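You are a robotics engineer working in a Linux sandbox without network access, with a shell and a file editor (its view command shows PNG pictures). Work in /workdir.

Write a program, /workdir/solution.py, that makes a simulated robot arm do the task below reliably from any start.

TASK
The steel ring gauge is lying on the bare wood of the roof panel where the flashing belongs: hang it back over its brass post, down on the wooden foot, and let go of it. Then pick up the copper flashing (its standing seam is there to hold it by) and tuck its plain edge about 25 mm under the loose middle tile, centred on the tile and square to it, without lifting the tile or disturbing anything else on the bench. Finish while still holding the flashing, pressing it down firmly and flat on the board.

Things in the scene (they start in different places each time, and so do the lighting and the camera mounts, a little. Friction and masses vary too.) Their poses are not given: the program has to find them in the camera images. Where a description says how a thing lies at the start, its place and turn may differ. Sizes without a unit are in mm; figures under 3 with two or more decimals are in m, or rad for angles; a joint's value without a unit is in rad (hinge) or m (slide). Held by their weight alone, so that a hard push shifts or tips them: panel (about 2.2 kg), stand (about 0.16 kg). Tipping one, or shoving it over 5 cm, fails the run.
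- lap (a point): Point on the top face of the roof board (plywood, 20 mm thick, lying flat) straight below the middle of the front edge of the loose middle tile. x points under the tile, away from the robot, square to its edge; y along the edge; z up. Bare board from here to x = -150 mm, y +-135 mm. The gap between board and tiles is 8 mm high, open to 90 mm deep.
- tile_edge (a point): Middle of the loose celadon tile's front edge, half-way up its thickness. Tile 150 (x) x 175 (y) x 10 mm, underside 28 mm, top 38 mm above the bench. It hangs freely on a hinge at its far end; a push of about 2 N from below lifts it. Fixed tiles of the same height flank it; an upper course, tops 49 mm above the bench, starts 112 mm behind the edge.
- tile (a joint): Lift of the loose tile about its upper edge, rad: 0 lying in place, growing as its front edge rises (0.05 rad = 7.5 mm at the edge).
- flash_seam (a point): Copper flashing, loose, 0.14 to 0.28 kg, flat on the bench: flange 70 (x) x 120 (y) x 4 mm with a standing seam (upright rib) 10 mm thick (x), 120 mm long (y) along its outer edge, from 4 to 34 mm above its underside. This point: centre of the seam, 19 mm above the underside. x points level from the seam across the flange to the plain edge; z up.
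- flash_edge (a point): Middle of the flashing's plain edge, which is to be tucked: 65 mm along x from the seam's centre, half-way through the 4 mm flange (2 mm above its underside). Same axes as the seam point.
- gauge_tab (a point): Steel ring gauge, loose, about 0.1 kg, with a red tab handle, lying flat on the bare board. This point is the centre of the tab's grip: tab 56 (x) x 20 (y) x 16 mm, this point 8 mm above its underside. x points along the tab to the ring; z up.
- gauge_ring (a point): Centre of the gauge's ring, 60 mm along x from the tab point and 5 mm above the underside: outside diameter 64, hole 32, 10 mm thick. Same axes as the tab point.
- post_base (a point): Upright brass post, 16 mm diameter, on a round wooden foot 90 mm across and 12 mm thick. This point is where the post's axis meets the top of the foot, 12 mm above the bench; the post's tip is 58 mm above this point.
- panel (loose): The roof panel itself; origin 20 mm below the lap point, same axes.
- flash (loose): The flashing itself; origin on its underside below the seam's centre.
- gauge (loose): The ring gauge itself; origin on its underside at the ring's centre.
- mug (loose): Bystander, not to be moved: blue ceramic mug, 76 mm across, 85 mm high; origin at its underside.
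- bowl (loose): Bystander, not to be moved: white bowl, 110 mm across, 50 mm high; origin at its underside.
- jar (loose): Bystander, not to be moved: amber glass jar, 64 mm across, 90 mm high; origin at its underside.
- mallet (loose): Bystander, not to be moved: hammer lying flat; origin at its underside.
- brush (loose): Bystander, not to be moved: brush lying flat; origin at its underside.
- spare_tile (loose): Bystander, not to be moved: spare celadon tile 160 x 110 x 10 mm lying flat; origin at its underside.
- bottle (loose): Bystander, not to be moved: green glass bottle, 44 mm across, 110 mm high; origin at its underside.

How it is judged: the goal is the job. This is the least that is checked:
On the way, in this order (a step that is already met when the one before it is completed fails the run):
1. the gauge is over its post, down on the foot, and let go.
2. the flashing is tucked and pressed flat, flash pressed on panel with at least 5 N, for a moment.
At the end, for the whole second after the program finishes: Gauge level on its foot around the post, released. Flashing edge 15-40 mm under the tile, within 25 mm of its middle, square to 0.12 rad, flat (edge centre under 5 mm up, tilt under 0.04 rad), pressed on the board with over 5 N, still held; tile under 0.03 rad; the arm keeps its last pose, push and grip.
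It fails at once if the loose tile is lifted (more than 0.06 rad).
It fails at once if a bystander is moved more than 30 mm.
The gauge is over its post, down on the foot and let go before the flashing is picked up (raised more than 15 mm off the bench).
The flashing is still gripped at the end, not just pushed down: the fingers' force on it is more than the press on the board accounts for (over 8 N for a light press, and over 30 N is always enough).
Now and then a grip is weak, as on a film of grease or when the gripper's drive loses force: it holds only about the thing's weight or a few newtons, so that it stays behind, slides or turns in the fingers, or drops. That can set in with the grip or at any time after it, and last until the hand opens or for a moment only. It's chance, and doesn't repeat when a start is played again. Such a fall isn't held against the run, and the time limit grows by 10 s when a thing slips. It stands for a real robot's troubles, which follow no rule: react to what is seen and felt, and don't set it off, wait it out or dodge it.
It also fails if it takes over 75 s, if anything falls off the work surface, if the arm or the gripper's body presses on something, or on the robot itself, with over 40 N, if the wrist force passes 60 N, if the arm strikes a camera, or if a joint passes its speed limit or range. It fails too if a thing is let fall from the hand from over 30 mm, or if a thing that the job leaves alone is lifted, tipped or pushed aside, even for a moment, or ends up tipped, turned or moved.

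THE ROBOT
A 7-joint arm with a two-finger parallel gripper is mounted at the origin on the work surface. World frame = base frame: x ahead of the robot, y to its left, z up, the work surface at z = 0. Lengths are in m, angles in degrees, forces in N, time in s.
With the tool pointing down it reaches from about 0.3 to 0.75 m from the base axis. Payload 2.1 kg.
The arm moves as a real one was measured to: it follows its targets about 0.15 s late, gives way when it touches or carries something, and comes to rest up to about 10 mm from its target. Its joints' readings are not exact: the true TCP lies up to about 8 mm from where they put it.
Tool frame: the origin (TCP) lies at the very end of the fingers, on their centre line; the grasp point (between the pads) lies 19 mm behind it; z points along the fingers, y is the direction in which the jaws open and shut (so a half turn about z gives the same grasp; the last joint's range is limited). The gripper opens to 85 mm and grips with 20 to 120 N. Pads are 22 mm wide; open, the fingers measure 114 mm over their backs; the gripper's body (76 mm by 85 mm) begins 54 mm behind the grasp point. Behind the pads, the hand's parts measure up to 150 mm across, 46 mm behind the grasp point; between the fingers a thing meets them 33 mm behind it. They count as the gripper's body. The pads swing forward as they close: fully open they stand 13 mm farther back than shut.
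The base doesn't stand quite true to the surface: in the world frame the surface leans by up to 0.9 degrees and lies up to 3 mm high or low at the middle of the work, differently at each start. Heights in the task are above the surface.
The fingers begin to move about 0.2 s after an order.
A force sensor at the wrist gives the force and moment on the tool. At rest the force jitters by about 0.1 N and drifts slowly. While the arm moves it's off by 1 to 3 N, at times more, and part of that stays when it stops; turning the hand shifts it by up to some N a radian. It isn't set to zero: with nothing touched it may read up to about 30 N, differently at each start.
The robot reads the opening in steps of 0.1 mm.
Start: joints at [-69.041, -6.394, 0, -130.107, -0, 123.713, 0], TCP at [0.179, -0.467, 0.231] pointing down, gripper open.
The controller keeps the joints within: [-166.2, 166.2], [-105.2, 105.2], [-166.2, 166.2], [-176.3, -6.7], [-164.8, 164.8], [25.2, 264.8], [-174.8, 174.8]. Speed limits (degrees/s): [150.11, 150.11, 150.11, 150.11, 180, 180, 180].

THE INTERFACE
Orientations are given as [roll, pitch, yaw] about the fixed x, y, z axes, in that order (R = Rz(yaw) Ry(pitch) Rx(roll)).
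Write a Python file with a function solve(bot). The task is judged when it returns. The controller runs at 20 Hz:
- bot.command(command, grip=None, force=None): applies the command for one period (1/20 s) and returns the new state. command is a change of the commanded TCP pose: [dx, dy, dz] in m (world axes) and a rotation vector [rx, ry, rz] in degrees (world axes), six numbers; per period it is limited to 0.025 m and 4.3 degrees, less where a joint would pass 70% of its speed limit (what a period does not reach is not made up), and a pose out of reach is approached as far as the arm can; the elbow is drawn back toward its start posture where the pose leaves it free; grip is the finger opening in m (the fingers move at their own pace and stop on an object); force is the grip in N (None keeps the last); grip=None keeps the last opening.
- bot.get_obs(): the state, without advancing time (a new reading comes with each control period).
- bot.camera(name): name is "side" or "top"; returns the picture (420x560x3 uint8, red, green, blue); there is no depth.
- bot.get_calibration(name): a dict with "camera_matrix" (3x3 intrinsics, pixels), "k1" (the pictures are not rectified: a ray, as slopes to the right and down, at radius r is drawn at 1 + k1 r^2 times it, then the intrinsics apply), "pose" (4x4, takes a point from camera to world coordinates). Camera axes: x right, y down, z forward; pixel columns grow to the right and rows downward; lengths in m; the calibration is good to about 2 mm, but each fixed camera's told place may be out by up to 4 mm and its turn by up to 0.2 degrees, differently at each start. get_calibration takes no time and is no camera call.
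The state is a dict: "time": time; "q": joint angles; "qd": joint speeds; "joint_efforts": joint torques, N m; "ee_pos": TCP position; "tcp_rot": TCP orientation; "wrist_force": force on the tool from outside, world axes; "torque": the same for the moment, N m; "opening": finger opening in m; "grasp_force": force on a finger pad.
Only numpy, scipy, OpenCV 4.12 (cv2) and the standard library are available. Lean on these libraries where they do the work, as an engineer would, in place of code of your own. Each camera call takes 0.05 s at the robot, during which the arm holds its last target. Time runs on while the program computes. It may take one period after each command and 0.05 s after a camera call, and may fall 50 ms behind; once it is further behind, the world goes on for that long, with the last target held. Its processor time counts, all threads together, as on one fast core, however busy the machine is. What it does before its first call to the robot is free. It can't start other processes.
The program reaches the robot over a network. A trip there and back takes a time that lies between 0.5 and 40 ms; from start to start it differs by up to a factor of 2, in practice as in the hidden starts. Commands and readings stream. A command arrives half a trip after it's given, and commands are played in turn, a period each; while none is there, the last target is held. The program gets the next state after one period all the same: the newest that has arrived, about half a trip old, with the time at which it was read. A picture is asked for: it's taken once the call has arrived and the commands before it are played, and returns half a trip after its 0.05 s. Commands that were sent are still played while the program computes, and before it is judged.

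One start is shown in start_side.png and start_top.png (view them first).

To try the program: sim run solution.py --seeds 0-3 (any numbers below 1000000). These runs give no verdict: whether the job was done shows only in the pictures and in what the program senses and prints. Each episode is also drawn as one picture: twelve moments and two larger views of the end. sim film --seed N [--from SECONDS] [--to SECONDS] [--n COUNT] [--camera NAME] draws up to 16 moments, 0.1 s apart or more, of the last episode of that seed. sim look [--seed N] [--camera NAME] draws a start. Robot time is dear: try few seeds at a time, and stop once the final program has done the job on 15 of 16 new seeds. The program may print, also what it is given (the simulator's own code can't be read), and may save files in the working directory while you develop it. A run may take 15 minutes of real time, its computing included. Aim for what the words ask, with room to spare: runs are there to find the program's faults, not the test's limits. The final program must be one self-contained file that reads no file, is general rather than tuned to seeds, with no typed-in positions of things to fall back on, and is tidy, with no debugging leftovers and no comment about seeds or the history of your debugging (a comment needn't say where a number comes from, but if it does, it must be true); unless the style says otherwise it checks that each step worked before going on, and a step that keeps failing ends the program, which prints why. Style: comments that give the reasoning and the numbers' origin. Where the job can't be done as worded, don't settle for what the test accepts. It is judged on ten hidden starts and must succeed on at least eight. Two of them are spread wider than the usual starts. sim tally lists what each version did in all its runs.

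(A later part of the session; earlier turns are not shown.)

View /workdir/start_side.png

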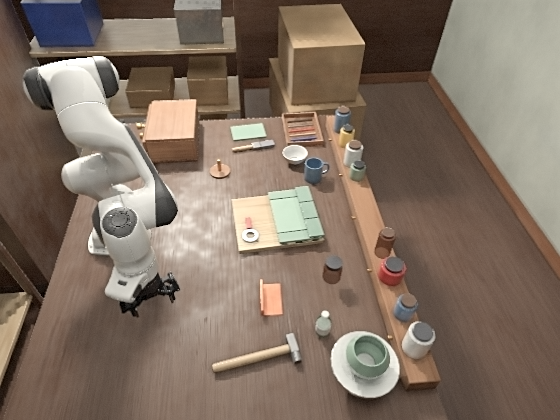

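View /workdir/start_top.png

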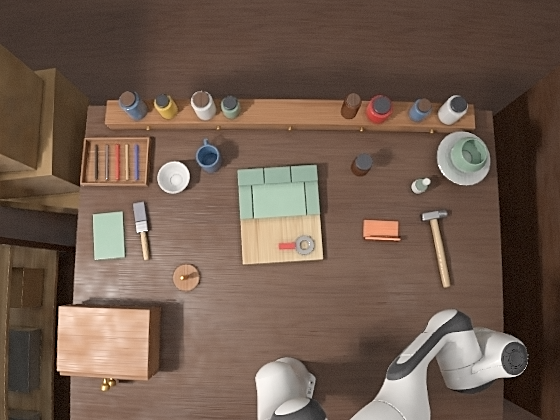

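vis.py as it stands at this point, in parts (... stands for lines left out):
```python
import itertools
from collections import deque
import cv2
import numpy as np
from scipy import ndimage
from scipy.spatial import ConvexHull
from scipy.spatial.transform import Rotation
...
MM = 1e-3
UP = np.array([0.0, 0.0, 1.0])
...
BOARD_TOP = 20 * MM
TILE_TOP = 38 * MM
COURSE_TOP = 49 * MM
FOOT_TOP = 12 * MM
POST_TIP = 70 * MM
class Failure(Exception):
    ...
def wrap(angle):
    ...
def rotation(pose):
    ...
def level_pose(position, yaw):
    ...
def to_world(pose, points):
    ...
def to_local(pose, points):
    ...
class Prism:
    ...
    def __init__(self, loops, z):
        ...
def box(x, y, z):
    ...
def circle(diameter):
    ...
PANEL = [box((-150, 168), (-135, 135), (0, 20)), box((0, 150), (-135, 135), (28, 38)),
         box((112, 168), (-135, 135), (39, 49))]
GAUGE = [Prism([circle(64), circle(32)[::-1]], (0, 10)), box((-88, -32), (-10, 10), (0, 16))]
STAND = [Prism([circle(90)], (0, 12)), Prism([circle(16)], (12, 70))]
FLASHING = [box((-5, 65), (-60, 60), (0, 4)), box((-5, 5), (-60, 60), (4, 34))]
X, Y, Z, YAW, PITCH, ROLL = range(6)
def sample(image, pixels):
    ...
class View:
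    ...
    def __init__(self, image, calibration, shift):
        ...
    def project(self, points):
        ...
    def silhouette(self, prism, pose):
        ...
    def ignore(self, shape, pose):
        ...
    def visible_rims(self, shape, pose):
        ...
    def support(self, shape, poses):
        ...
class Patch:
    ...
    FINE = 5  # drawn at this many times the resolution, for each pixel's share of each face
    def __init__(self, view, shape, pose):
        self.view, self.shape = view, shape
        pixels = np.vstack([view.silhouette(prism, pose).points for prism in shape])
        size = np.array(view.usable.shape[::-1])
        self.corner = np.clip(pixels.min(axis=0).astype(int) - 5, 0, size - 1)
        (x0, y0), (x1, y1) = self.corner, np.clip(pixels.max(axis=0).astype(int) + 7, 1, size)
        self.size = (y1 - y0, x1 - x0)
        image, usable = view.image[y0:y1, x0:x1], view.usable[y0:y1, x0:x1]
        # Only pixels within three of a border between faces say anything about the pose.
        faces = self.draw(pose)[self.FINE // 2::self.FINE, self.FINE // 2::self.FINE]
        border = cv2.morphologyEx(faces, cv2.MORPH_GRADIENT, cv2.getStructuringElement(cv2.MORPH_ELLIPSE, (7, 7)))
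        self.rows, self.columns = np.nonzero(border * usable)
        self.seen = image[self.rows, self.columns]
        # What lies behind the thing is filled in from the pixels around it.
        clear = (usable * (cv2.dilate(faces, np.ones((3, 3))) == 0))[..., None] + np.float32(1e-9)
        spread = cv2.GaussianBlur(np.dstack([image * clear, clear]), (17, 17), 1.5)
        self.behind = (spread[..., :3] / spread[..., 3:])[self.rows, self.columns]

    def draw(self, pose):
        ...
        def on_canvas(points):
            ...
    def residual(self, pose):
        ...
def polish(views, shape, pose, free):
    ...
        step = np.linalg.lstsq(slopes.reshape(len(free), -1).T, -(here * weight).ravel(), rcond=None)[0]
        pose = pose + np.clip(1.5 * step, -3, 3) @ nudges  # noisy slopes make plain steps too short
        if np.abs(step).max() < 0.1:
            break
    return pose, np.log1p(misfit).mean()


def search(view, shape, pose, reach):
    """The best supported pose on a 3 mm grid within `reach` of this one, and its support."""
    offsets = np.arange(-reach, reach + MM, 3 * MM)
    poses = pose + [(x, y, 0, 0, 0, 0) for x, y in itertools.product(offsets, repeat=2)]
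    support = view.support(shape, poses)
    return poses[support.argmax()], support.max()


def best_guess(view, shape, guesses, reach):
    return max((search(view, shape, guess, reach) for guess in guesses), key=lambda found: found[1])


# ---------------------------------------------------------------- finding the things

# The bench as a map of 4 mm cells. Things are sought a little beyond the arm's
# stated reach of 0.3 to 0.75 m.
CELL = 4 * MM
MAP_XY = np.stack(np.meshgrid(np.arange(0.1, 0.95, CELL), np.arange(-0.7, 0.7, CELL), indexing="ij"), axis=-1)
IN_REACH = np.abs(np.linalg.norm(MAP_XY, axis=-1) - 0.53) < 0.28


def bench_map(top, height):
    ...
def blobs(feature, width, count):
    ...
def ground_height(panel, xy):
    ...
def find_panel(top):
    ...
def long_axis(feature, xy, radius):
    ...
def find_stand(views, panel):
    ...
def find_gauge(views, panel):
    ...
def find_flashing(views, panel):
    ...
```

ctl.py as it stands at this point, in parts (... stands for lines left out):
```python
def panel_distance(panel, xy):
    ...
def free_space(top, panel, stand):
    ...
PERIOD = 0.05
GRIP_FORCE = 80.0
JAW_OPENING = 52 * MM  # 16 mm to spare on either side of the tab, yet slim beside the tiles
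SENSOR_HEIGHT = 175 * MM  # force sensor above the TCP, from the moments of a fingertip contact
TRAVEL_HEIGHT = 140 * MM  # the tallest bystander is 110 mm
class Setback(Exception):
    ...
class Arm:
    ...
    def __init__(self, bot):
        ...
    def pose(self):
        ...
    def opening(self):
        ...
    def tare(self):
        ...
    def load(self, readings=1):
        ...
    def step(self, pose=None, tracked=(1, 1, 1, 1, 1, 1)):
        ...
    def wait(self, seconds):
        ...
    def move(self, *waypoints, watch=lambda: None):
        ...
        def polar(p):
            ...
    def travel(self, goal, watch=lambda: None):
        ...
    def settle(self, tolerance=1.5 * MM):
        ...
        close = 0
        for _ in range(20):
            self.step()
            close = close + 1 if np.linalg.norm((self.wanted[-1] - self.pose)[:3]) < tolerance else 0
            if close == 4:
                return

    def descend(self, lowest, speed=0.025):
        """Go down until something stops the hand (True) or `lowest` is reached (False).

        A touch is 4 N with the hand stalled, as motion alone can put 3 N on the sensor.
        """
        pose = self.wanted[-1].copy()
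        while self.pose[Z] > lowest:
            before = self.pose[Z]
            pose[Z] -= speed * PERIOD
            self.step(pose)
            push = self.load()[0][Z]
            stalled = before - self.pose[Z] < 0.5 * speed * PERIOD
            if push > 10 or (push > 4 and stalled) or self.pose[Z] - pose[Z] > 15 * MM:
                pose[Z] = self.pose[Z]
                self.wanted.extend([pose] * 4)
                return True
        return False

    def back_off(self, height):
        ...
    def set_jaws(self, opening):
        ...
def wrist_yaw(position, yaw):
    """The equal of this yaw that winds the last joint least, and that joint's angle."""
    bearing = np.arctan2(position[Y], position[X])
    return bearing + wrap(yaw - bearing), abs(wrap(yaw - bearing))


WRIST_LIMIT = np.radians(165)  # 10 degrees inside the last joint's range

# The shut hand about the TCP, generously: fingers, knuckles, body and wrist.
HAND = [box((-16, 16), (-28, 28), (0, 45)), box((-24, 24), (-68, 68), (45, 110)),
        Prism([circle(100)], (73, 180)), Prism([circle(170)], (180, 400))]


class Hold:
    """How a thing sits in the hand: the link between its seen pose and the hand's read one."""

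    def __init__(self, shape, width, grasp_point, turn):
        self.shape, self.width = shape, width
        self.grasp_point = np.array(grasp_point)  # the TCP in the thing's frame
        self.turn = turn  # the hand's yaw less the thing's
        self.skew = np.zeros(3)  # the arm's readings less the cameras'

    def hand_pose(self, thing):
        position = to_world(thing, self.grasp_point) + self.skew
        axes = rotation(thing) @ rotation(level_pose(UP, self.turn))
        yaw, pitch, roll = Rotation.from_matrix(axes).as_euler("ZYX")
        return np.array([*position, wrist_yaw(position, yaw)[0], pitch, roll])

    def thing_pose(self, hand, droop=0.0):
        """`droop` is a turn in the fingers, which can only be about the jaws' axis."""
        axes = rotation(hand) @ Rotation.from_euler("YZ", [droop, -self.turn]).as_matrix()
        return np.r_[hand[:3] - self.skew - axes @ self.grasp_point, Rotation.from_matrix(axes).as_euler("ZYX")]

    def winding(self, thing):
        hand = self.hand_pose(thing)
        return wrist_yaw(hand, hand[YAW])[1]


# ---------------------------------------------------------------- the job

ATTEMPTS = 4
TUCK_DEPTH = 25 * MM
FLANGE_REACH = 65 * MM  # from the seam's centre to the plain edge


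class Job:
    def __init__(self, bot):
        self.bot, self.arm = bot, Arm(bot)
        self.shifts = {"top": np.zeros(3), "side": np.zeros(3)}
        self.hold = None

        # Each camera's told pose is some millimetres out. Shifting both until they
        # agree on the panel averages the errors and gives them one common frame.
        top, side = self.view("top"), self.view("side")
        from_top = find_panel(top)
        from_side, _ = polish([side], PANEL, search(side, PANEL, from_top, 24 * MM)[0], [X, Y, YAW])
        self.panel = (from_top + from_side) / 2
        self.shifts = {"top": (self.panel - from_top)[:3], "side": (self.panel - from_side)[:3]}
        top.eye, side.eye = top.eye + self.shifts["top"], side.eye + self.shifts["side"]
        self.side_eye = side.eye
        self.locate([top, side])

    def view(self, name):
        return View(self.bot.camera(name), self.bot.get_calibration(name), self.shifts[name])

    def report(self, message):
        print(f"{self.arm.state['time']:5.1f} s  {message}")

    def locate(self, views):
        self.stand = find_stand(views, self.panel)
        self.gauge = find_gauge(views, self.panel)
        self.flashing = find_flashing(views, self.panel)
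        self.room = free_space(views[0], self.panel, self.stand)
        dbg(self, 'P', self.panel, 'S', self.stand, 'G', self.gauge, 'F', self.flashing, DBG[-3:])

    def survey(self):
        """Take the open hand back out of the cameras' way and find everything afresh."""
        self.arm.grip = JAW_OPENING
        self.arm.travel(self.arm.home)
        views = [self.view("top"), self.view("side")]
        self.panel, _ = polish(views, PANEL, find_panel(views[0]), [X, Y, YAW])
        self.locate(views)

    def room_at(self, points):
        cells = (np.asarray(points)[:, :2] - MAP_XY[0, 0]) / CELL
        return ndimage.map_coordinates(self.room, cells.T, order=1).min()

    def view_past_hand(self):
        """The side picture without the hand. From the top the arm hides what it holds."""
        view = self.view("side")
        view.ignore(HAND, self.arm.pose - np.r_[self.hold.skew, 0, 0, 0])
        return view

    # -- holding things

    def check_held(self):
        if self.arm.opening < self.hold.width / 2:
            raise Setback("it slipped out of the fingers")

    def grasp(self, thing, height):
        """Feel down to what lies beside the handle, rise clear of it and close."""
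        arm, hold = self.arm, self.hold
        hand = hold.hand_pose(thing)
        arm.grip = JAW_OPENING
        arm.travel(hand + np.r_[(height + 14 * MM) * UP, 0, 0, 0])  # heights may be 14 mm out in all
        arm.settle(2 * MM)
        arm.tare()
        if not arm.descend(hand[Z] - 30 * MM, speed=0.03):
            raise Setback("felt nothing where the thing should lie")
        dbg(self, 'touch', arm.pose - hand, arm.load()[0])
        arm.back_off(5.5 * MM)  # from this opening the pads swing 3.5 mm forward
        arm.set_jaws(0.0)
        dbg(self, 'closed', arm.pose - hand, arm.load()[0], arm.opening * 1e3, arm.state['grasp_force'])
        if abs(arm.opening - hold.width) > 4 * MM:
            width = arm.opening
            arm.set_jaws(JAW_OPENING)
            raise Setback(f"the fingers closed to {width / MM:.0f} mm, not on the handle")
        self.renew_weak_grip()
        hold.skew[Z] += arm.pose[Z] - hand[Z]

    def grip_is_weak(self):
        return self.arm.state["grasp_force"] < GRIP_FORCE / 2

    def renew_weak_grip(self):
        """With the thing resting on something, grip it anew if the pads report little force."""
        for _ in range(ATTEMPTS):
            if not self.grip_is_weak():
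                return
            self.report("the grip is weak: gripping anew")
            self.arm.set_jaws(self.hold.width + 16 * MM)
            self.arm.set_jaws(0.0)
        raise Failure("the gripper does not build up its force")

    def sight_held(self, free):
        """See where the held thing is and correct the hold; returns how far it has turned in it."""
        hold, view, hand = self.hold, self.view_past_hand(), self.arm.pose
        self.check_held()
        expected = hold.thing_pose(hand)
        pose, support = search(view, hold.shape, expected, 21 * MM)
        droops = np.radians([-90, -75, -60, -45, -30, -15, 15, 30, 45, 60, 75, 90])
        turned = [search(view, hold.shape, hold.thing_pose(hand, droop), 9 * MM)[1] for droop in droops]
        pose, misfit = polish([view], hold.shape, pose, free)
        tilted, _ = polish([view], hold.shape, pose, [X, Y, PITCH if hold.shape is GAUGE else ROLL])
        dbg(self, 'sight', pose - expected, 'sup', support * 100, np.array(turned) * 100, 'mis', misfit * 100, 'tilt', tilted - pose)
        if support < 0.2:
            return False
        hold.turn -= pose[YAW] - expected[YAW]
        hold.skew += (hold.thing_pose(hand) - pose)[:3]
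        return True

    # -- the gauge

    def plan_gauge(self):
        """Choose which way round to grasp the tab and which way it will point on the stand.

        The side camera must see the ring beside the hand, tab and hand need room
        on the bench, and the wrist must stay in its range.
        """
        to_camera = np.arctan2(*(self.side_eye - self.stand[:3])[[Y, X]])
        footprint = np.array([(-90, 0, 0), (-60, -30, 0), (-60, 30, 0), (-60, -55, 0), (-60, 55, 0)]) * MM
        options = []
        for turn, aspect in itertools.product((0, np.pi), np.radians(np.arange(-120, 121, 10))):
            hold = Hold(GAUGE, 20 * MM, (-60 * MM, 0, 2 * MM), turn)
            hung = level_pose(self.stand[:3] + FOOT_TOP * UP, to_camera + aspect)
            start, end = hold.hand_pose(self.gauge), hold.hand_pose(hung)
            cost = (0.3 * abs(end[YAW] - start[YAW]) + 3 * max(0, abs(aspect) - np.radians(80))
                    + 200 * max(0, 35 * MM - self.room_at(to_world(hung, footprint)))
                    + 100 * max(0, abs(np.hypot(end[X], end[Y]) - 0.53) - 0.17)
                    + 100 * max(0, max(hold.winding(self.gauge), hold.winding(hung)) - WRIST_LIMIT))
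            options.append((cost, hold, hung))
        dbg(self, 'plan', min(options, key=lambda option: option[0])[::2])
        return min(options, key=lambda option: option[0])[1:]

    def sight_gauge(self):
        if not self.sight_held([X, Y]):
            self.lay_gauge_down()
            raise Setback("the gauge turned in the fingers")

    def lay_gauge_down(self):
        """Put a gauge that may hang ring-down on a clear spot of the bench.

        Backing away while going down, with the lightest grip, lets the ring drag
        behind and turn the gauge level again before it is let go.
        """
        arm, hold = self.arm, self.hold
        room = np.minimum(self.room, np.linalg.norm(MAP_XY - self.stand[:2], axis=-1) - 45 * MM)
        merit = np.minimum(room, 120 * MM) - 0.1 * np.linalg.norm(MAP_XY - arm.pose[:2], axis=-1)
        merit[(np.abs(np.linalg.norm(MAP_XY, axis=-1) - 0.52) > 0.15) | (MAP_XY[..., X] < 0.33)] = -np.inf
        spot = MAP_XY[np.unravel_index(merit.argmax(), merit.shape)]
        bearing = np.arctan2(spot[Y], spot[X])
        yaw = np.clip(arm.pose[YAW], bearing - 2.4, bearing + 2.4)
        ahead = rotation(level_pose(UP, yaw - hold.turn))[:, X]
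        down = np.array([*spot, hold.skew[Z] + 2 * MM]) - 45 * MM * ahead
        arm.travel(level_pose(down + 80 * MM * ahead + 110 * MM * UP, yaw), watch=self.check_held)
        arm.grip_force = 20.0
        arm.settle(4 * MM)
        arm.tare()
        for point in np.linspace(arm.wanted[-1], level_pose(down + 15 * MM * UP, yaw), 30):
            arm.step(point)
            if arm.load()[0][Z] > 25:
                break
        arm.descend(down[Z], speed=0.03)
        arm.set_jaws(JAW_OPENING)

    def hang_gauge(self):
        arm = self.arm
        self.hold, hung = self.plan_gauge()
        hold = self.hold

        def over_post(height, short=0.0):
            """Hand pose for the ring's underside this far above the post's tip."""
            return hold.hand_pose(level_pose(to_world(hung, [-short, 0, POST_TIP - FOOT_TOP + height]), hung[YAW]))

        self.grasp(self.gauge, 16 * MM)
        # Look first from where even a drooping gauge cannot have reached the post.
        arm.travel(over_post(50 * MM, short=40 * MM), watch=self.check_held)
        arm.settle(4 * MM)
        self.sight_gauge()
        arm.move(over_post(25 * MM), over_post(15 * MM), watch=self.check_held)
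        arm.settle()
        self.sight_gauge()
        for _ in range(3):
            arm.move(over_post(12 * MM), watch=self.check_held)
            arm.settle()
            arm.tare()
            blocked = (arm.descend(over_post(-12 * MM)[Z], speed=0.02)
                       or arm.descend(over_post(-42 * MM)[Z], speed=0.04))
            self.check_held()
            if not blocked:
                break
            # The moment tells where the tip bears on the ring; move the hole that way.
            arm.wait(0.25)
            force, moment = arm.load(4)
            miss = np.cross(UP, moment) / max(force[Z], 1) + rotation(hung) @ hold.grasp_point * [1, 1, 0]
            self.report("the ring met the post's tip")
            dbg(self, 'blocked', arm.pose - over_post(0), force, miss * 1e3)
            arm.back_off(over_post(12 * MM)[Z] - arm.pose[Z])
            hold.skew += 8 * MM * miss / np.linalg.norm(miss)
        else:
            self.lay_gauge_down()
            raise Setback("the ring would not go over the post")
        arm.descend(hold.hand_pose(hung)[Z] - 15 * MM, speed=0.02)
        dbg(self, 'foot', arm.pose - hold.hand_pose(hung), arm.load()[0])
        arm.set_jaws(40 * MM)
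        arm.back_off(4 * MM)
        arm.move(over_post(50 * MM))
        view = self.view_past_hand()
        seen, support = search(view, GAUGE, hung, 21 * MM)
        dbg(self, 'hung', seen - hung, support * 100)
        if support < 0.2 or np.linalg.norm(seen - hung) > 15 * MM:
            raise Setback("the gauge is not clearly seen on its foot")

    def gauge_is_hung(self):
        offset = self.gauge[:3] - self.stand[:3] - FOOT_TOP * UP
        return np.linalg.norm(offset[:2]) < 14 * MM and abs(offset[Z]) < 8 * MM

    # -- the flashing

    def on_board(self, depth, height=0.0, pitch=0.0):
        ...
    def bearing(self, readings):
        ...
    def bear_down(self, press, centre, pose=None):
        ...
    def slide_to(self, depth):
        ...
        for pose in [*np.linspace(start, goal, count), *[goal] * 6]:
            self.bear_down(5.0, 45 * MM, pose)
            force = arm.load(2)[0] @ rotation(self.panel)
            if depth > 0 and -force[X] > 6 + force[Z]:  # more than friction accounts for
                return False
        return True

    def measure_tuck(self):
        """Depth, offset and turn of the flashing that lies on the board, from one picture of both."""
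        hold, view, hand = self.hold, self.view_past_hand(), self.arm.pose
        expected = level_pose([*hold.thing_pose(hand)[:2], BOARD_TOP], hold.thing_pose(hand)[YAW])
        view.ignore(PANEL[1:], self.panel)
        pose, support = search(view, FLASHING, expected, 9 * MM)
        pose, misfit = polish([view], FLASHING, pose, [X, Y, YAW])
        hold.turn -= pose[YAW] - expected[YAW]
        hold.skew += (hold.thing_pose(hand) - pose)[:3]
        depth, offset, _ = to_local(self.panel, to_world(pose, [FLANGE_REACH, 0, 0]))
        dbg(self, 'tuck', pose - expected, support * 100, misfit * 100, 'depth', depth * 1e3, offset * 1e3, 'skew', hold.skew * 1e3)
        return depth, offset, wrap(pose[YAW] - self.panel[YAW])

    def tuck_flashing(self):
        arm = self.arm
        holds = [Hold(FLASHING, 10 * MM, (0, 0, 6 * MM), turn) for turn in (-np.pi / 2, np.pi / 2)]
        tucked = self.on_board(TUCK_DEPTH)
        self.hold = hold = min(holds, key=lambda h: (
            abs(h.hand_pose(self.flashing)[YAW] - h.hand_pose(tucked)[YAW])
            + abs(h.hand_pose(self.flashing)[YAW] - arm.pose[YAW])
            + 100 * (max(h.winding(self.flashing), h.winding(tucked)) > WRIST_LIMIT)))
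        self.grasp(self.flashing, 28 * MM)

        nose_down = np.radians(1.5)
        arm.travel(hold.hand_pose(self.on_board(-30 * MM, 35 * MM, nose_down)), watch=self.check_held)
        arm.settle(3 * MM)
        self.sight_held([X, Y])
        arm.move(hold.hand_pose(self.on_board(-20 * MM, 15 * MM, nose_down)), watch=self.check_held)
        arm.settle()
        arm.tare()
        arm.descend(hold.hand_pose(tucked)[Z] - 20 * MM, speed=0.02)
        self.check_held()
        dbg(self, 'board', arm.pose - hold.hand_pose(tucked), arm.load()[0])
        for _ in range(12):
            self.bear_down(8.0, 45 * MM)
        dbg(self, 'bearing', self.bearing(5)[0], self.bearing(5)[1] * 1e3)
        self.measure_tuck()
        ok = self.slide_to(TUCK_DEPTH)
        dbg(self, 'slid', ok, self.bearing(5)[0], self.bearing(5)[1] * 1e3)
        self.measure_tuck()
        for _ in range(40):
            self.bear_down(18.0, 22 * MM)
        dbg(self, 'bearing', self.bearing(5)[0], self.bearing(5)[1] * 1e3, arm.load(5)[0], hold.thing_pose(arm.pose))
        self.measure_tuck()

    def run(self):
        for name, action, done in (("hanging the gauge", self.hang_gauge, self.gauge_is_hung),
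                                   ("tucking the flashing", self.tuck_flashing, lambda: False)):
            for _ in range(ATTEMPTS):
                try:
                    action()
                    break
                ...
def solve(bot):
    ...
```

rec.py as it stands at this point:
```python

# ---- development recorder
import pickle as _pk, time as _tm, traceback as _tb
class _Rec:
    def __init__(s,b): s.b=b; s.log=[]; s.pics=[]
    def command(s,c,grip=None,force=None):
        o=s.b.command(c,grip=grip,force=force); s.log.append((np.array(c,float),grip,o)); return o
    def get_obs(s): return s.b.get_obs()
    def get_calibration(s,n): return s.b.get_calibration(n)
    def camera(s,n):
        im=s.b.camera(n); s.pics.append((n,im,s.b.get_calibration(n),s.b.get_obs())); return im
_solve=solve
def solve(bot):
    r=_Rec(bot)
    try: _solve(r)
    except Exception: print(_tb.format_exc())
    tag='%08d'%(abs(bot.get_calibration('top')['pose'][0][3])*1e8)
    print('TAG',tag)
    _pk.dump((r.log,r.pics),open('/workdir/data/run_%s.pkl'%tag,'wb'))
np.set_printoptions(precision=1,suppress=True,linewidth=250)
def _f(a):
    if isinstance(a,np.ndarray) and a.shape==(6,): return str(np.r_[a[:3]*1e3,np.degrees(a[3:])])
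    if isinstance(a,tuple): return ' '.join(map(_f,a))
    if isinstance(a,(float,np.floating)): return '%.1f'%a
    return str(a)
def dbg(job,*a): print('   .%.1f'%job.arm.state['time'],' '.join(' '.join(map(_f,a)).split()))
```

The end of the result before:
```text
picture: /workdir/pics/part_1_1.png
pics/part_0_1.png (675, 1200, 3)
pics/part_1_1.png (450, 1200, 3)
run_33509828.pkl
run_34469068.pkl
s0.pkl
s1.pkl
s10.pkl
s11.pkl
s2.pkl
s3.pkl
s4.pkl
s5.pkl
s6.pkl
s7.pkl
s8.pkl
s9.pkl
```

```bash
cd /workdir; python3 -c "
import cv2,numpy as np
i=cv2.imread('pics/part_1_1.png')
cv2.imwrite('pics/a.png',cv2.resize(np.hstack([i[110:200,235:345],i[110:200,835:945]]),None,fx=6,fy=6,interpolation=cv2.INTER_CUBIC))"
```

View /workdir/pics/a.png

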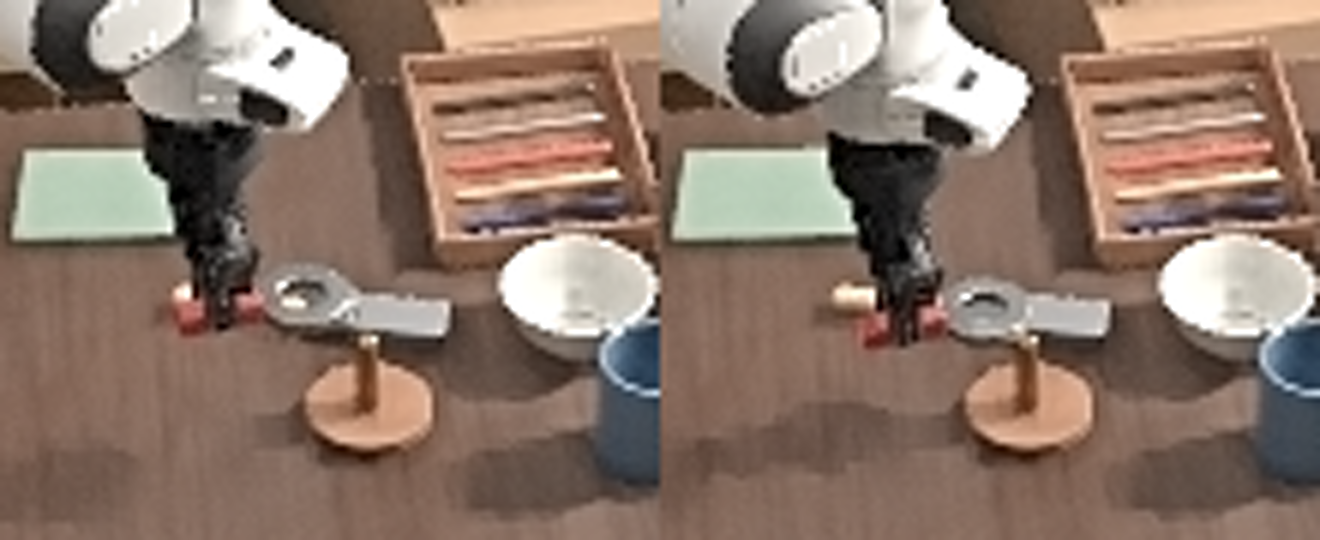

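```bash
cd /workdir; python3 - <<'E'
s=open('vis.py').read()
s=s.replace('''        faces = self.draw(pose)[self.FINE // 2::self.FINE, self.FINE // 2::self.FINE]
''','''        self.faces = faces = self.draw(pose)[self.FINE // 2::self.FINE, self.FINE // 2::self.FINE]
''')
s=s.replace('''

# ---------------------------------------------------------------- finding the things
''','''

def novelty(view, before):
    """How much each pixel differs from an earlier picture, new shadows (to 60 %) apart."""
    now, then = view.image, before.image + 1
    light = np.clip((now * then).sum(axis=2) / (then * then).sum(axis=2), 0.6, 1.05)
    return unlikeness(now - light[..., None] * then)


def unlikeness(difference):
    """From 0 for colours within the pictures' noise towards 1 for clearly different ones."""
    square = (difference ** 2).sum(axis=-1)
    return square / (square + 25 ** 2)


def search_moved(view, changed, shape, pose, reach):
    """Like `search`, for a thing that has come in front of a known background.

    A pose scores the pixels that flat-coloured faces explain better than the
    background does (`changed`, from `novelty`), so things behind it cannot attract it.
    """
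    patch = Patch(view, shape, pose)
    rows, columns = np.nonzero(patch.faces)
    member = np.eye(patch.faces.max() + 1)[patch.faces[rows, columns]]
    poses = poses_around(pose, reach)
    shifts = view.project(poses[:, :3]) - view.project(pose[:3])
    pixels = np.column_stack([columns, rows]) + patch.corner + shifts[:, None]
    seen, usable = sample(view.image, pixels), sample(view.usable, pixels)[..., None]
    colours = member.T @ (seen * usable) / (member.T @ usable + 1e-6)
    score = (usable[..., 0] * (sample(changed, pixels) - unlikeness(seen - member @ colours) / 2)).sum(axis=1)
    return poses[score.argmax()], score.max()


# ---------------------------------------------------------------- finding the things
''')
s=s.replace('''def search(view, shape, pose, reach):
    """The best supported pose on a 3 mm grid within `reach` of this one, and its support."""
    offsets = np.arange(-reach, reach + MM, 3 * MM)
    poses = pose + [(x, y, 0, 0, 0, 0) for x, y in itertools.product(offsets, repeat=2)]
''','''def poses_around(pose, reach):
    """A level grid of poses 3 mm (just under a pixel) apart."""
    offsets = np.arange(-reach, reach + MM, 3 * MM)
    return pose + [(x, y, 0, 0, 0, 0) for x, y in itertools.product(offsets, repeat=2)]


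def search(view, shape, pose, reach):
    """The best supported pose within `reach` of this one, and its support."""
    poses = poses_around(pose, reach)
''')
open('vis.py','w').write(s)

s=open('ctl.py').read()
def cut(a,b,new):
    global s
    i=s.index(a); j=s.index(b,i); s=s[:i]+new+s[j:]
s=s.replace("box((-16, 16), (-28, 28), (0, 45))","box((-15, 15), (-24, 24), (0, 45))")
s=s.replace("        self.side_eye = side.eye\n","").replace("self.side_eye","self.backdrop.eye")
s=s.replace("        self.room = free_space(views[0], self.panel, self.stand)\n","        self.room = free_space(views[0], self.panel, self.stand)\n        self.backdrop = views[1]\n")
s=s.replace("        self.hold = None\n","        self.hold = None\n        self.board_touch = None  # the arm's height reading with the open fingers on the board\n")
s=s.replace('''"""Feel down to what lies beside the handle, rise clear of it and close."""''','''"""Feel down to the surface beside the handle, rise clear and close; returns the height felt."""''')
s=s.replace("speed=0.03):\n            raise Setback(\"felt","speed=0.025):\n            raise Setback(\"felt")
s=s.replace("        arm.back_off(5.5 * MM)","        touch = arm.pose[Z]\n        arm.back_off(5 * MM)")
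s=s.replace("        hold.skew[Z] += arm.pose[Z] - hand[Z]\n","        hold.skew[Z] += arm.pose[Z] - hand[Z]\n        return touch\n")
cut("    def sight_held","    # -- the gauge",'''    def sight_held(self, axis):
        """See where the held thing is and correct the hold. False if it has turned about `axis`."""
        hold, view, hand = self.hold, self.view_past_hand(), self.arm.pose
        changed = novelty(view, self.backdrop)
        droops = np.radians(np.arange(-90, 91, 15))
        found = [search_moved(view, changed, hold.shape, hold.thing_pose(hand, d), 18 * MM) for d in droops]
        scores = np.array([score for _, score in found])
        pose, score = found[len(droops) // 2]
        pose, misfit = polish([view], hold.shape, pose, [X, Y])
        tilted, _ = polish([view], hold.shape, pose, [X, Y, axis])
        error = (hold.thing_pose(hand) - pose)[:3]
        dbg(self, 'sight', error * 1e3, scores, 'mis', misfit * 100, 'tilt', tilted - pose)
        if score < 0.85 * scores.max() or abs(tilted[axis] - pose[axis]) > np.radians(12) or np.linalg.norm(error) > 24 * MM:
            return False
        hold.skew += error
        return True

''')
cut("    def sight_gauge","    def lay_gauge_down",'''    def viewing_pose(self, hung):
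        """A pose near the post where the camera has plain, unglaring bench behind the ring.

        It is at least 45 mm short of the post, where even a drooping gauge cannot hit it.
        """
        view = self.backdrop
        clutter = np.abs(view.gradients).mean(axis=(0, 3)) + 0.05 * np.maximum(view.image[..., 1] - 170, 0)
        clutter = cv2.blur(clutter, (27, 21))
        offsets = np.array([(-short, side, 0) for short in range(45, 140, 15) for side in range(-120, 121, 15)]) * MM
        rings = to_world(hung, offsets) * [1, 1, 0] + (TRAVEL_HEIGHT - 10 * MM) * UP
        hands = rings + rotation(hung) @ self.hold.grasp_point
        cost = (sample(clutter, view.project(rings[None]))[0] + 12 * np.linalg.norm(offsets, axis=1)
                + 200 * np.maximum(np.abs(np.linalg.norm(hands[:, :2], axis=1) - 0.52) - 0.19, 0))
        return level_pose(rings[cost.argmin()], hung[YAW])

''')
cut("    def hang_gauge","    def gauge_is_hung",'''    def thread_ring(self, hung):
        """Lower the ring past the post's tip. If the tip is in the way, correct `hung` and say False."""
        arm, hold = self.arm, self.hold

        def over_post(height):
            """Hand pose for the ring's underside this far above the post's tip."""
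            return hold.hand_pose(level_pose(hung[:3] + (POST_TIP - FOOT_TOP + height) * UP, hung[YAW]))

        arm.move(over_post(55 * MM), over_post(12 * MM), watch=self.check_held)
        arm.settle()
        arm.tare()
        blocked = (arm.descend(over_post(-12 * MM)[Z], speed=0.02)
                   or arm.descend(over_post(-42 * MM)[Z], speed=0.04))
        self.check_held()
        if blocked:  # the moment tells where the tip bears on the ring: move the hole that way
            arm.wait(0.25)
            force, moment = arm.load(5)
            miss = np.cross(UP, moment) / max(force[Z], 2) + rotation(hung) @ hold.grasp_point * [1, 1, 0]
            dbg(self, 'blocked', arm.pose - over_post(0), force, miss * 1e3)
            if force[Z] > 2 and np.linalg.norm(miss) < 40 * MM:
                hung[:3] += 0.7 * miss
            self.report("the ring met the post's tip")
            arm.back_off(5 * MM)
        return not blocked

    def hang_gauge(self):
        arm = self.arm
        self.hold, hung = self.plan_gauge()
        touch = self.grasp(self.gauge, 16 * MM)
        if self.board_touch is None:
            self.board_touch = touch - ground_height(self.panel, self.gauge[:2]) + BOARD_TOP
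        for _ in range(3):
            arm.travel(self.hold.hand_pose(self.viewing_pose(hung)), watch=self.check_held)
            arm.settle(4 * MM)
            self.check_held()
            if not self.sight_held(PITCH):
                self.lay_gauge_down()
                raise Setback("the gauge turned in the fingers")
            if self.thread_ring(hung):
                break
        else:
            self.lay_gauge_down()
            raise Setback("the ring would not go over the post")
        arm.descend(self.hold.hand_pose(hung)[Z] - 15 * MM, speed=0.02)
        dbg(self, 'foot', arm.pose - self.hold.hand_pose(hung), arm.load()[0])
        arm.set_jaws(40 * MM)
        arm.back_off(4 * MM)
        arm.move(level_pose([*arm.wanted[-1][:2], TRAVEL_HEIGHT], arm.wanted[-1][YAW]))
        view = self.view_past_hand()
        view.ignore(STAND[1:], self.stand)
        seen, score = search_moved(view, novelty(view, self.backdrop), GAUGE, hung, 45 * MM)
        dbg(self, 'hung', seen - hung, score, polish([view], GAUGE, seen, [X, Y])[0] - hung)
        if score < 15 or np.linalg.norm((seen - self.stand)[:2]) > 15 * MM:
            raise Setback("the gauge is not clearly seen on its foot")

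''')
cut("    def measure_tuck","    def run(",'''    def measure_tuck(self):
        """Depth and sideways offset of the flashing that lies on the board; corrects the hold."""
        hold, view, hand = self.hold, self.view_past_hand(), self.arm.pose
        felt = hold.thing_pose(hand)
        view.ignore(PANEL[1:], self.panel)
        pose = level_pose([*felt[:2], BOARD_TOP], felt[YAW])
        pose, score = search_moved(view, novelty(view, self.backdrop), FLASHING, pose, 15 * MM)
        pose, misfit = polish([view], FLASHING, pose, [X, Y])
        hold.skew += (felt - pose)[:3]
        depth, offset, _ = to_local(self.panel, to_world(pose, [FLANGE_REACH, 0, 0]))
        dbg(self, 'tuck', pose - felt, score, misfit * 100, 'depth', depth * 1e3, offset * 1e3, 'skew', hold.skew * 1e3)
        return depth, offset

    def tuck_flashing(self):
        arm = self.arm
        holds = [Hold(FLASHING, 10 * MM, (0, 0, 6 * MM), turn) for turn in (-np.pi / 2, np.pi / 2)]
        tucked = self.on_board(TUCK_DEPTH)
        self.hold = hold = min(holds, key=lambda h: (
            abs(h.hand_pose(self.flashing)[YAW] - h.hand_pose(tucked)[YAW])
            + abs(h.hand_pose(self.flashing)[YAW] - arm.pose[YAW])
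            + 100 * (max(h.winding(self.flashing), h.winding(tucked)) > WRIST_LIMIT)))
        touch = self.grasp(self.flashing, 28 * MM)
        seated = self.board_touch + 4 * MM + arm.pose[Z] - touch

        nose_down = np.radians(1.5)
        arm.travel(hold.hand_pose(self.on_board(-30 * MM, 35 * MM, nose_down)), watch=self.check_held)
        arm.settle(3 * MM)
        self.sight_held(ROLL)
        arm.move(hold.hand_pose(self.on_board(-20 * MM, 15 * MM, nose_down)), watch=self.check_held)
        arm.settle()
        arm.tare()
        arm.descend(hold.hand_pose(tucked)[Z] - 20 * MM, speed=0.02)
        self.check_held()
        dbg(self, 'board', (arm.pose[Z] - seated) * 1e3, arm.load()[0])
        for _ in range(12):
            self.bear_down(8.0, 45 * MM)
        dbg(self, 'bearing', self.bearing(5)[0], self.bearing(5)[1] * 1e3)
        self.measure_tuck()
        ok = self.slide_to(TUCK_DEPTH)
        dbg(self, 'slid', ok, self.bearing(5)[0], self.bearing(5)[1] * 1e3)
        self.measure_tuck()
        for _ in range(40):
            self.bear_down(18.0, 22 * MM)
        dbg(self, 'bearing', self.bearing(5)[0], self.bearing(5)[1] * 1e3, arm.load(5)[0], hold.thing_pose(arm.pose))
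        self.measure_tuck()

''')
open('ctl.py','w').write(s)
s=open('rec.py').read()
s=s.replace("s.log.append((np.array(c,float),grip,o)); return o","s.log.append((np.array(c,float),grip,o))\n        if o['time']>73.5 and not getattr(s,'d',0): s.d=1; _dump(s)\n        return o")
i=s.index("    tag=");j=s.index("np.set_print")
s=s[:i]+"    _dump(r)\ndef _dump(r):\n    bot=r.b\n"+s[i:j]+s[j:]
s=s.replace("isinstance(a,tuple)","isinstance(a,(tuple,list))")
open('rec.py','w').write(s)
E
cat vis.py ctl.py rec.py > dev.py; sim run dev.py --seeds 1,3,10,11
```

```text
seed 1: ran (34.55 s, 0.75 s of it while the program computed)
  peaks (forces smoothed over 0.04 s; joint_speed as a share of its limit): {'wrist_N': 16.98, 'joint_speed': 0.58}
  printed:
       .0.0 P [591.4 -67.2 0. 15.4 0. 0. ] S [574.6 343.9 0.2 0. 0. 0. ] G [498.6 -10.3 21.2 66.7 0. 0. ] F [ 547.3 -312.6 0.8 9.9 0. 0. ] [23.6 59.3] [35. 18.3] [44020.5 53086. 18005.5 751. 1192.5 1031.5]
       .0.0 plan 1.8 [574.6 343.9 12.2 15.3 0. 0. ]
       .5.7 touch [-0.1 0.2 -2. -0. -0. 0. ] [-7.8 0.3 10.3]
       .6.5 closed [ 0.4 -0.1 4.2 0.1 -0.2 -0.5] [-0.3 -0.2 -0.7] 18.1 76.7
       .9.3 sight [4. 4.8 0. ] [ 7.3 6.7 6.9 6.8 25.5 39.8 53.1 49.9 12.8 6.2 4.6 2.7 0.2] mis 14.8 tilt [-0.1 0.2 0. 0. 3.6 0. ]
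       .14.4 foot [ 0.6 0.4 1.1 0. -0.1 0. ] [-1.4 -0.6 4.9]
       .16.1 hung [0. 3. 0. 0. 0. 0.] 60.6 [1.1 3.9 0. 0. 0. 0. ]
     16.1 s  hanging the gauge: done
       .21.8 touch [ 0.8 0.1 -1.3 -0. -0. -0.1] [-2. 1.2 6.9]
       .22.7 closed [-1.3 1.3 4.3 0.2 0.1 -0.2] [ 0.2 0.2 -0.3] 8.6 80.9
       .25.7 sight [1.8 2.2 0. ] [154.3 156.4 157. 156.5 158. 162.1 166.2 162.8 122.4 53. 45.7 106.7 147.1] mis 7.7 tilt [ 0.5 -0.9 0. 0. 0. -1.6]
       .28.1 board 0.2 [-3.7 0.2 10.5]
       .28.6 bearing 6.0 [25. 17.4]
       .28.6 tuck [-2.9 -1.6 -0.8 0. -1.1 -0. ] 153.4 11.9 depth -23.8 -0.9 skew [4.8 3.9 5.1]
       .31.1 slid True 5.6 [26.5 -3.4]
       .31.1 tuck [-11.3 -4.6 0.2 0. -1. -0.1] 65.6 19.0 depth 14.9 -1.2 skew [16.1 8.4 4.8]
       .33.1 bearing 18.0 [31.9 2.9] [-4.9 0.7 18. ] [542.9 -81.7 19.1 15.3 1.1 0.1]
       .33.1 tuck [-2.4 0.1 0.9 0. -1.1 -0.1] 71.7 18.9 depth 12.1 -0.5 skew [18.5 8.3 3.9]
     33.1 s  tucking the flashing: done
    TAG 34745056
seed 3: ran (35.88 s, 0.76 s of it while the program computed)
  peaks (forces smoothed over 0.04 s; joint_speed as a share of its limit): {'wrist_N': 17.52, 'joint_speed': 0.53}
  printed:
       .0.0 P [544.6 11.2 0. 3. 0. 0. ] S [559.1 324.1 -0.8 0. 0. 0. ] G [454.1 70. 16.3 66.2 0. 0. ] F [ 499.4 -200.9 -1.1 -103.1 0. 0. ] [24.7 47. ] [36.7 17.4] [54509.1 41264.9 21414.7 2002.7 915.6 742.1]
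       .0.0 plan 0.4 [559.1 324.1 11.2 -16.2 0. 0. ]
       .5.7 touch [-0. 1. -2. -0.2 -0.2 0.2] [-8.5 0.1 13.6]
       .6.6 closed [ 0.1 -0.5 4.4 0.2 -0.1 -0.6] [ 0.1 0.1 -0.8] 17.8 79.8
       .10.0 sight [-2. 14.2 0. ] [ 0.5 0. 0.2 1.8 17.4 50.9 76.5 63.8 31.8 16. 1. -3.4 0.8] mis 19.3 tilt [-0.2 -0.5 0. 0. 1.1 0. ]
       .14.9 foot [-0. 0.3 1. 0.1 -0.1 0.2] [-1.7 -0.8 6.1]
       .16.7 hung [3. 6. 0. 0. 0. 0.] 41.5 [2.5 4.5 0. 0. 0. 0. ]
     16.7 s  hanging the gauge: done
       .22.2 touch [ 0.1 -0.4 -4.4 -0. -0. -0. ] [-3. 2.2 10.9]
       .23.1 closed [-0.7 0.4 1.7 0. -0.4 -0.1] [ 0.5 0.1 -1.3] 8.6 80.7
       .26.9 sight [ 2.9 -1.7 0. ] [53.4 52. 52.8 39. 37.9 48.6 51.7 53.7 36. 15. 20.9 25.7 28.7] mis 14.1 tilt [0.4 0.3 0. 0. 0. 0.3]
       .29.5 board 2.8 [-1.2 0.3 4.1]
       .30.1 bearing 5.7 [ 30.3 -44.7]
       .30.1 tuck [-0.9 0.9 -1. 0. -1. 0.3] 58.8 16.1 depth -20.2 1.2 skew [ 3.8 -2.6 2.8]
       .32.4 slid True 5.9 [30.2 19. ]
       .32.4 tuck [-0.4 0.9 -0.3 0. -0.6 1.3] 31.4 23.1 depth 26.8 0.1 skew [ 4.3 -3.6 3. ]
       .34.5 bearing 18.2 [35.1 6.6] [-4.3 0.4 18.2] [505.8 9.1 19.1 3. 0.7 -1.3]
       .34.5 tuck [ 0.9 -0.6 0.9 0. -0.7 1.3] 33.9 21.2 depth 27.0 -0.7 skew [ 3.4 -3. 2.1]
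     34.5 s  tucking the flashing: done
    TAG 33044749
seed 10: ran (36.36 s, 0.7 s of it while the program computed)
  peaks (forces smoothed over 0.04 s; joint_speed as a share of its limit): {'wrist_N': 19.16, 'joint_speed': 0.39}
  printed:
       .0.0 P [ 542.1 -106.4 0. -12.2 0. 0. ] S [448.7 405.9 8. 0. 0. 0. ] G [ 469.8 -167.9 21.2 -50.3 0. 0. ] F [ 608.9 -335.3 -3.8 -135.9 0. 0. ] [26. 55.] [36.3 13.2] [56543. 45005.3 17575.1 1690.5 884.9 865.9]
       .0.0 plan 0.8 [448.7 405.9 20. 1.2 0. 0. ]
       .5.1 touch [ 0.1 0.9 -1.1 -0.1 0.2 0.1] [-5.9 4.3 14.3]
       .6.0 closed [-0.5 -0.4 5.2 0.3 -0.5 0.1] [-0.2 0.3 -0.9] 17.8 81.1
       .9.2 sight [-4.1 -5.2 0. ] [ 0.4 1.5 3.9 6.5 41.5 59.9 75.3 44.1 5.8 0.4 -0.9 -1.2 -0.5] mis 14.0 tilt [ 0. -0.4 0. 0. 1.1 0. ]
       .14.3 foot [ 0.3 0.6 -3. 0. -0.1 0.1] [-0.7 -0.5 4.8]
       .16.0 hung [ 0. -3. 0. 0. 0. 0.] 72.1 [ 1.2 -2.9 0. 0. 0. 0. ]
     16.0 s  hanging the gauge: done
       .22.1 touch [ 0.5 -0.6 3.2 -0. -0.1 -0.1] [-1.2 1. 6. ]
       .23.0 closed [-1.8 1.3 8.9 -0. -0.1 0.1] [ 0.3 0.3 -0.6] 8.6 80.5
       .27.0 sight [24.6 4.9 0. ] [40.4 57.9 78.5 93.2 95.5 90.1 71.5 40.8 26.9 12.8 6.3 8.8 19.8] mis 26.6 tilt [-7. 14.1 0. 0. 0. -4.7]
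       .29.6 board 0.7 [-1.3 0.3 4.6]
       .30.2 bearing 6.0 [35. 1.4]
       .30.2 tuck [-13.1 -13.6 2.7 0. -1.2 0.3] 70.8 16.8 depth -28.8 -16.5 skew [13.1 13.6 6.1]
       .32.9 slid True 5.6 [ 36.3 -16.1]
       .32.9 tuck [-10.2 -15.4 0.2 0. -1. 0.2] 34.9 8.1 depth 20.6 -16.7 skew [23.3 29. 5.9]
       .35.0 bearing 16.8 [33.2 2.6] [-3.4 0.4 16.8] [ 495. -113.1 18. -12.4 1.1 -0.2]
       .35.0 tuck [-14.3 -6.1 2. 0. -1.1 0.2] 68.8 2.6 depth 7.7 -25.7 skew [37.5 35. 3.9]
     35.0 s  tucking the flashing: done
    TAG 37991592
seed 11: ran (36.37 s, 0.62 s of it while the program computed)
  peaks (forces smoothed over 0.04 s; joint_speed as a share of its limit): {'wrist_N': 17.36, 'joint_speed': 0.52}
  printed:
       .0.0 P [494.8 42.1 0. -16. 0. 0. ] S [626.6 283.7 1. 0. 0. 0. ] G [424.4 138.6 18.2 94.1 0. 0. ] F [ 430.9 -377.1 -0.9 -17. 0. 0. ] [31.8 43.1] [42. 14.] [47924.4 45274.6 13775.7 1278. 965.5 955.9]
       .0.0 plan 0.6 [626.6 283.7 13. -17.7 0. 0. ]
       .6.1 touch [-0.3 0.9 -3.6 -0.3 -0.3 0. ] [-9.4 -0.8 15.9]
       .6.9 closed [ 0.6 -0.5 2.4 0.3 0.1 -0.6] [ 0.2 -0.2 -0.7] 18.0 77.2
       .9.8 sight [7. 4.7 0. ] [ 0.3 0.3 0.3 7.5 16.1 47.9 60.9 53.2 20. 10.1 12. 7.9 4.8] mis 12.3 tilt [-0.1 -0. 0. 0. 1.2 0. ]
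       .15.1 foot [ 0.9 0.5 -1.2 0. -0.2 0.1] [-1. -0.4 5.5]
       .16.9 hung [3. 0. 0. 0. 0. 0.] 37.1 [1.4 2. 0. 0. 0. 0. ]
     16.9 s  hanging the gauge: done
       .22.8 touch [ 0.8 -0.6 -1. 0. -0. 0.1] [-0.5 0.9 4.9]
       .23.7 closed [-0.7 1. 5.1 -0. -0.2 0.3] [ 0.1 -0. 0.3] 8.6 80.6
       .27.5 sight [ 7. -0.1 0. ] [74.9 71.5 38.8 23.3 64.3 94.8 95.4 93.4 90.8 92.5 94.8 96. 94.8] mis 24.8 tilt [-0.2 -2.6 0. 0. 0. -2.6]
       .30.1 board 2.0 [-1.1 -0.1 4.3]
       .30.7 bearing 5.9 [40.4 3.2]
       .30.7 tuck [ 0.6 -3.9 2.8 0. -0.9 -0.4] 39.2 20.9 depth -15.8 -2.9 skew [6.4 3.9 2.3]
       .32.9 slid True 5.5 [42.5 10.4]
       .32.9 tuck [ 9.3 -2.3 1.1 0. 0.7 -0.3] 24.6 19.6 depth 37.2 0.6 skew [-2.9 6.2 1.2]
       .35.0 bearing 17.8 [1.3 2.3] [-3.8 0.9 17.8] [468.3 50.2 19.8 -15.8 -0.7 0.3]
       .35.0 tuck [-0.4 0.2 0.2 0. 0.7 -0.3] 22.7 21.0 depth 36.9 0.9 skew [-2.5 6. 1. ]
     35.0 s  tucking the flashing: done
    TAG 32773928
seed 1 drawn, picture: /workdir/pics/film_19_1.png
seed 3 drawn, picture: /workdir/pics/film_19_3.png
seed 10 drawn, picture: /workdir/pics/film_19_10.png
seed 11 drawn, picture: /workdir/pics/film_19_11.png
4 run
```

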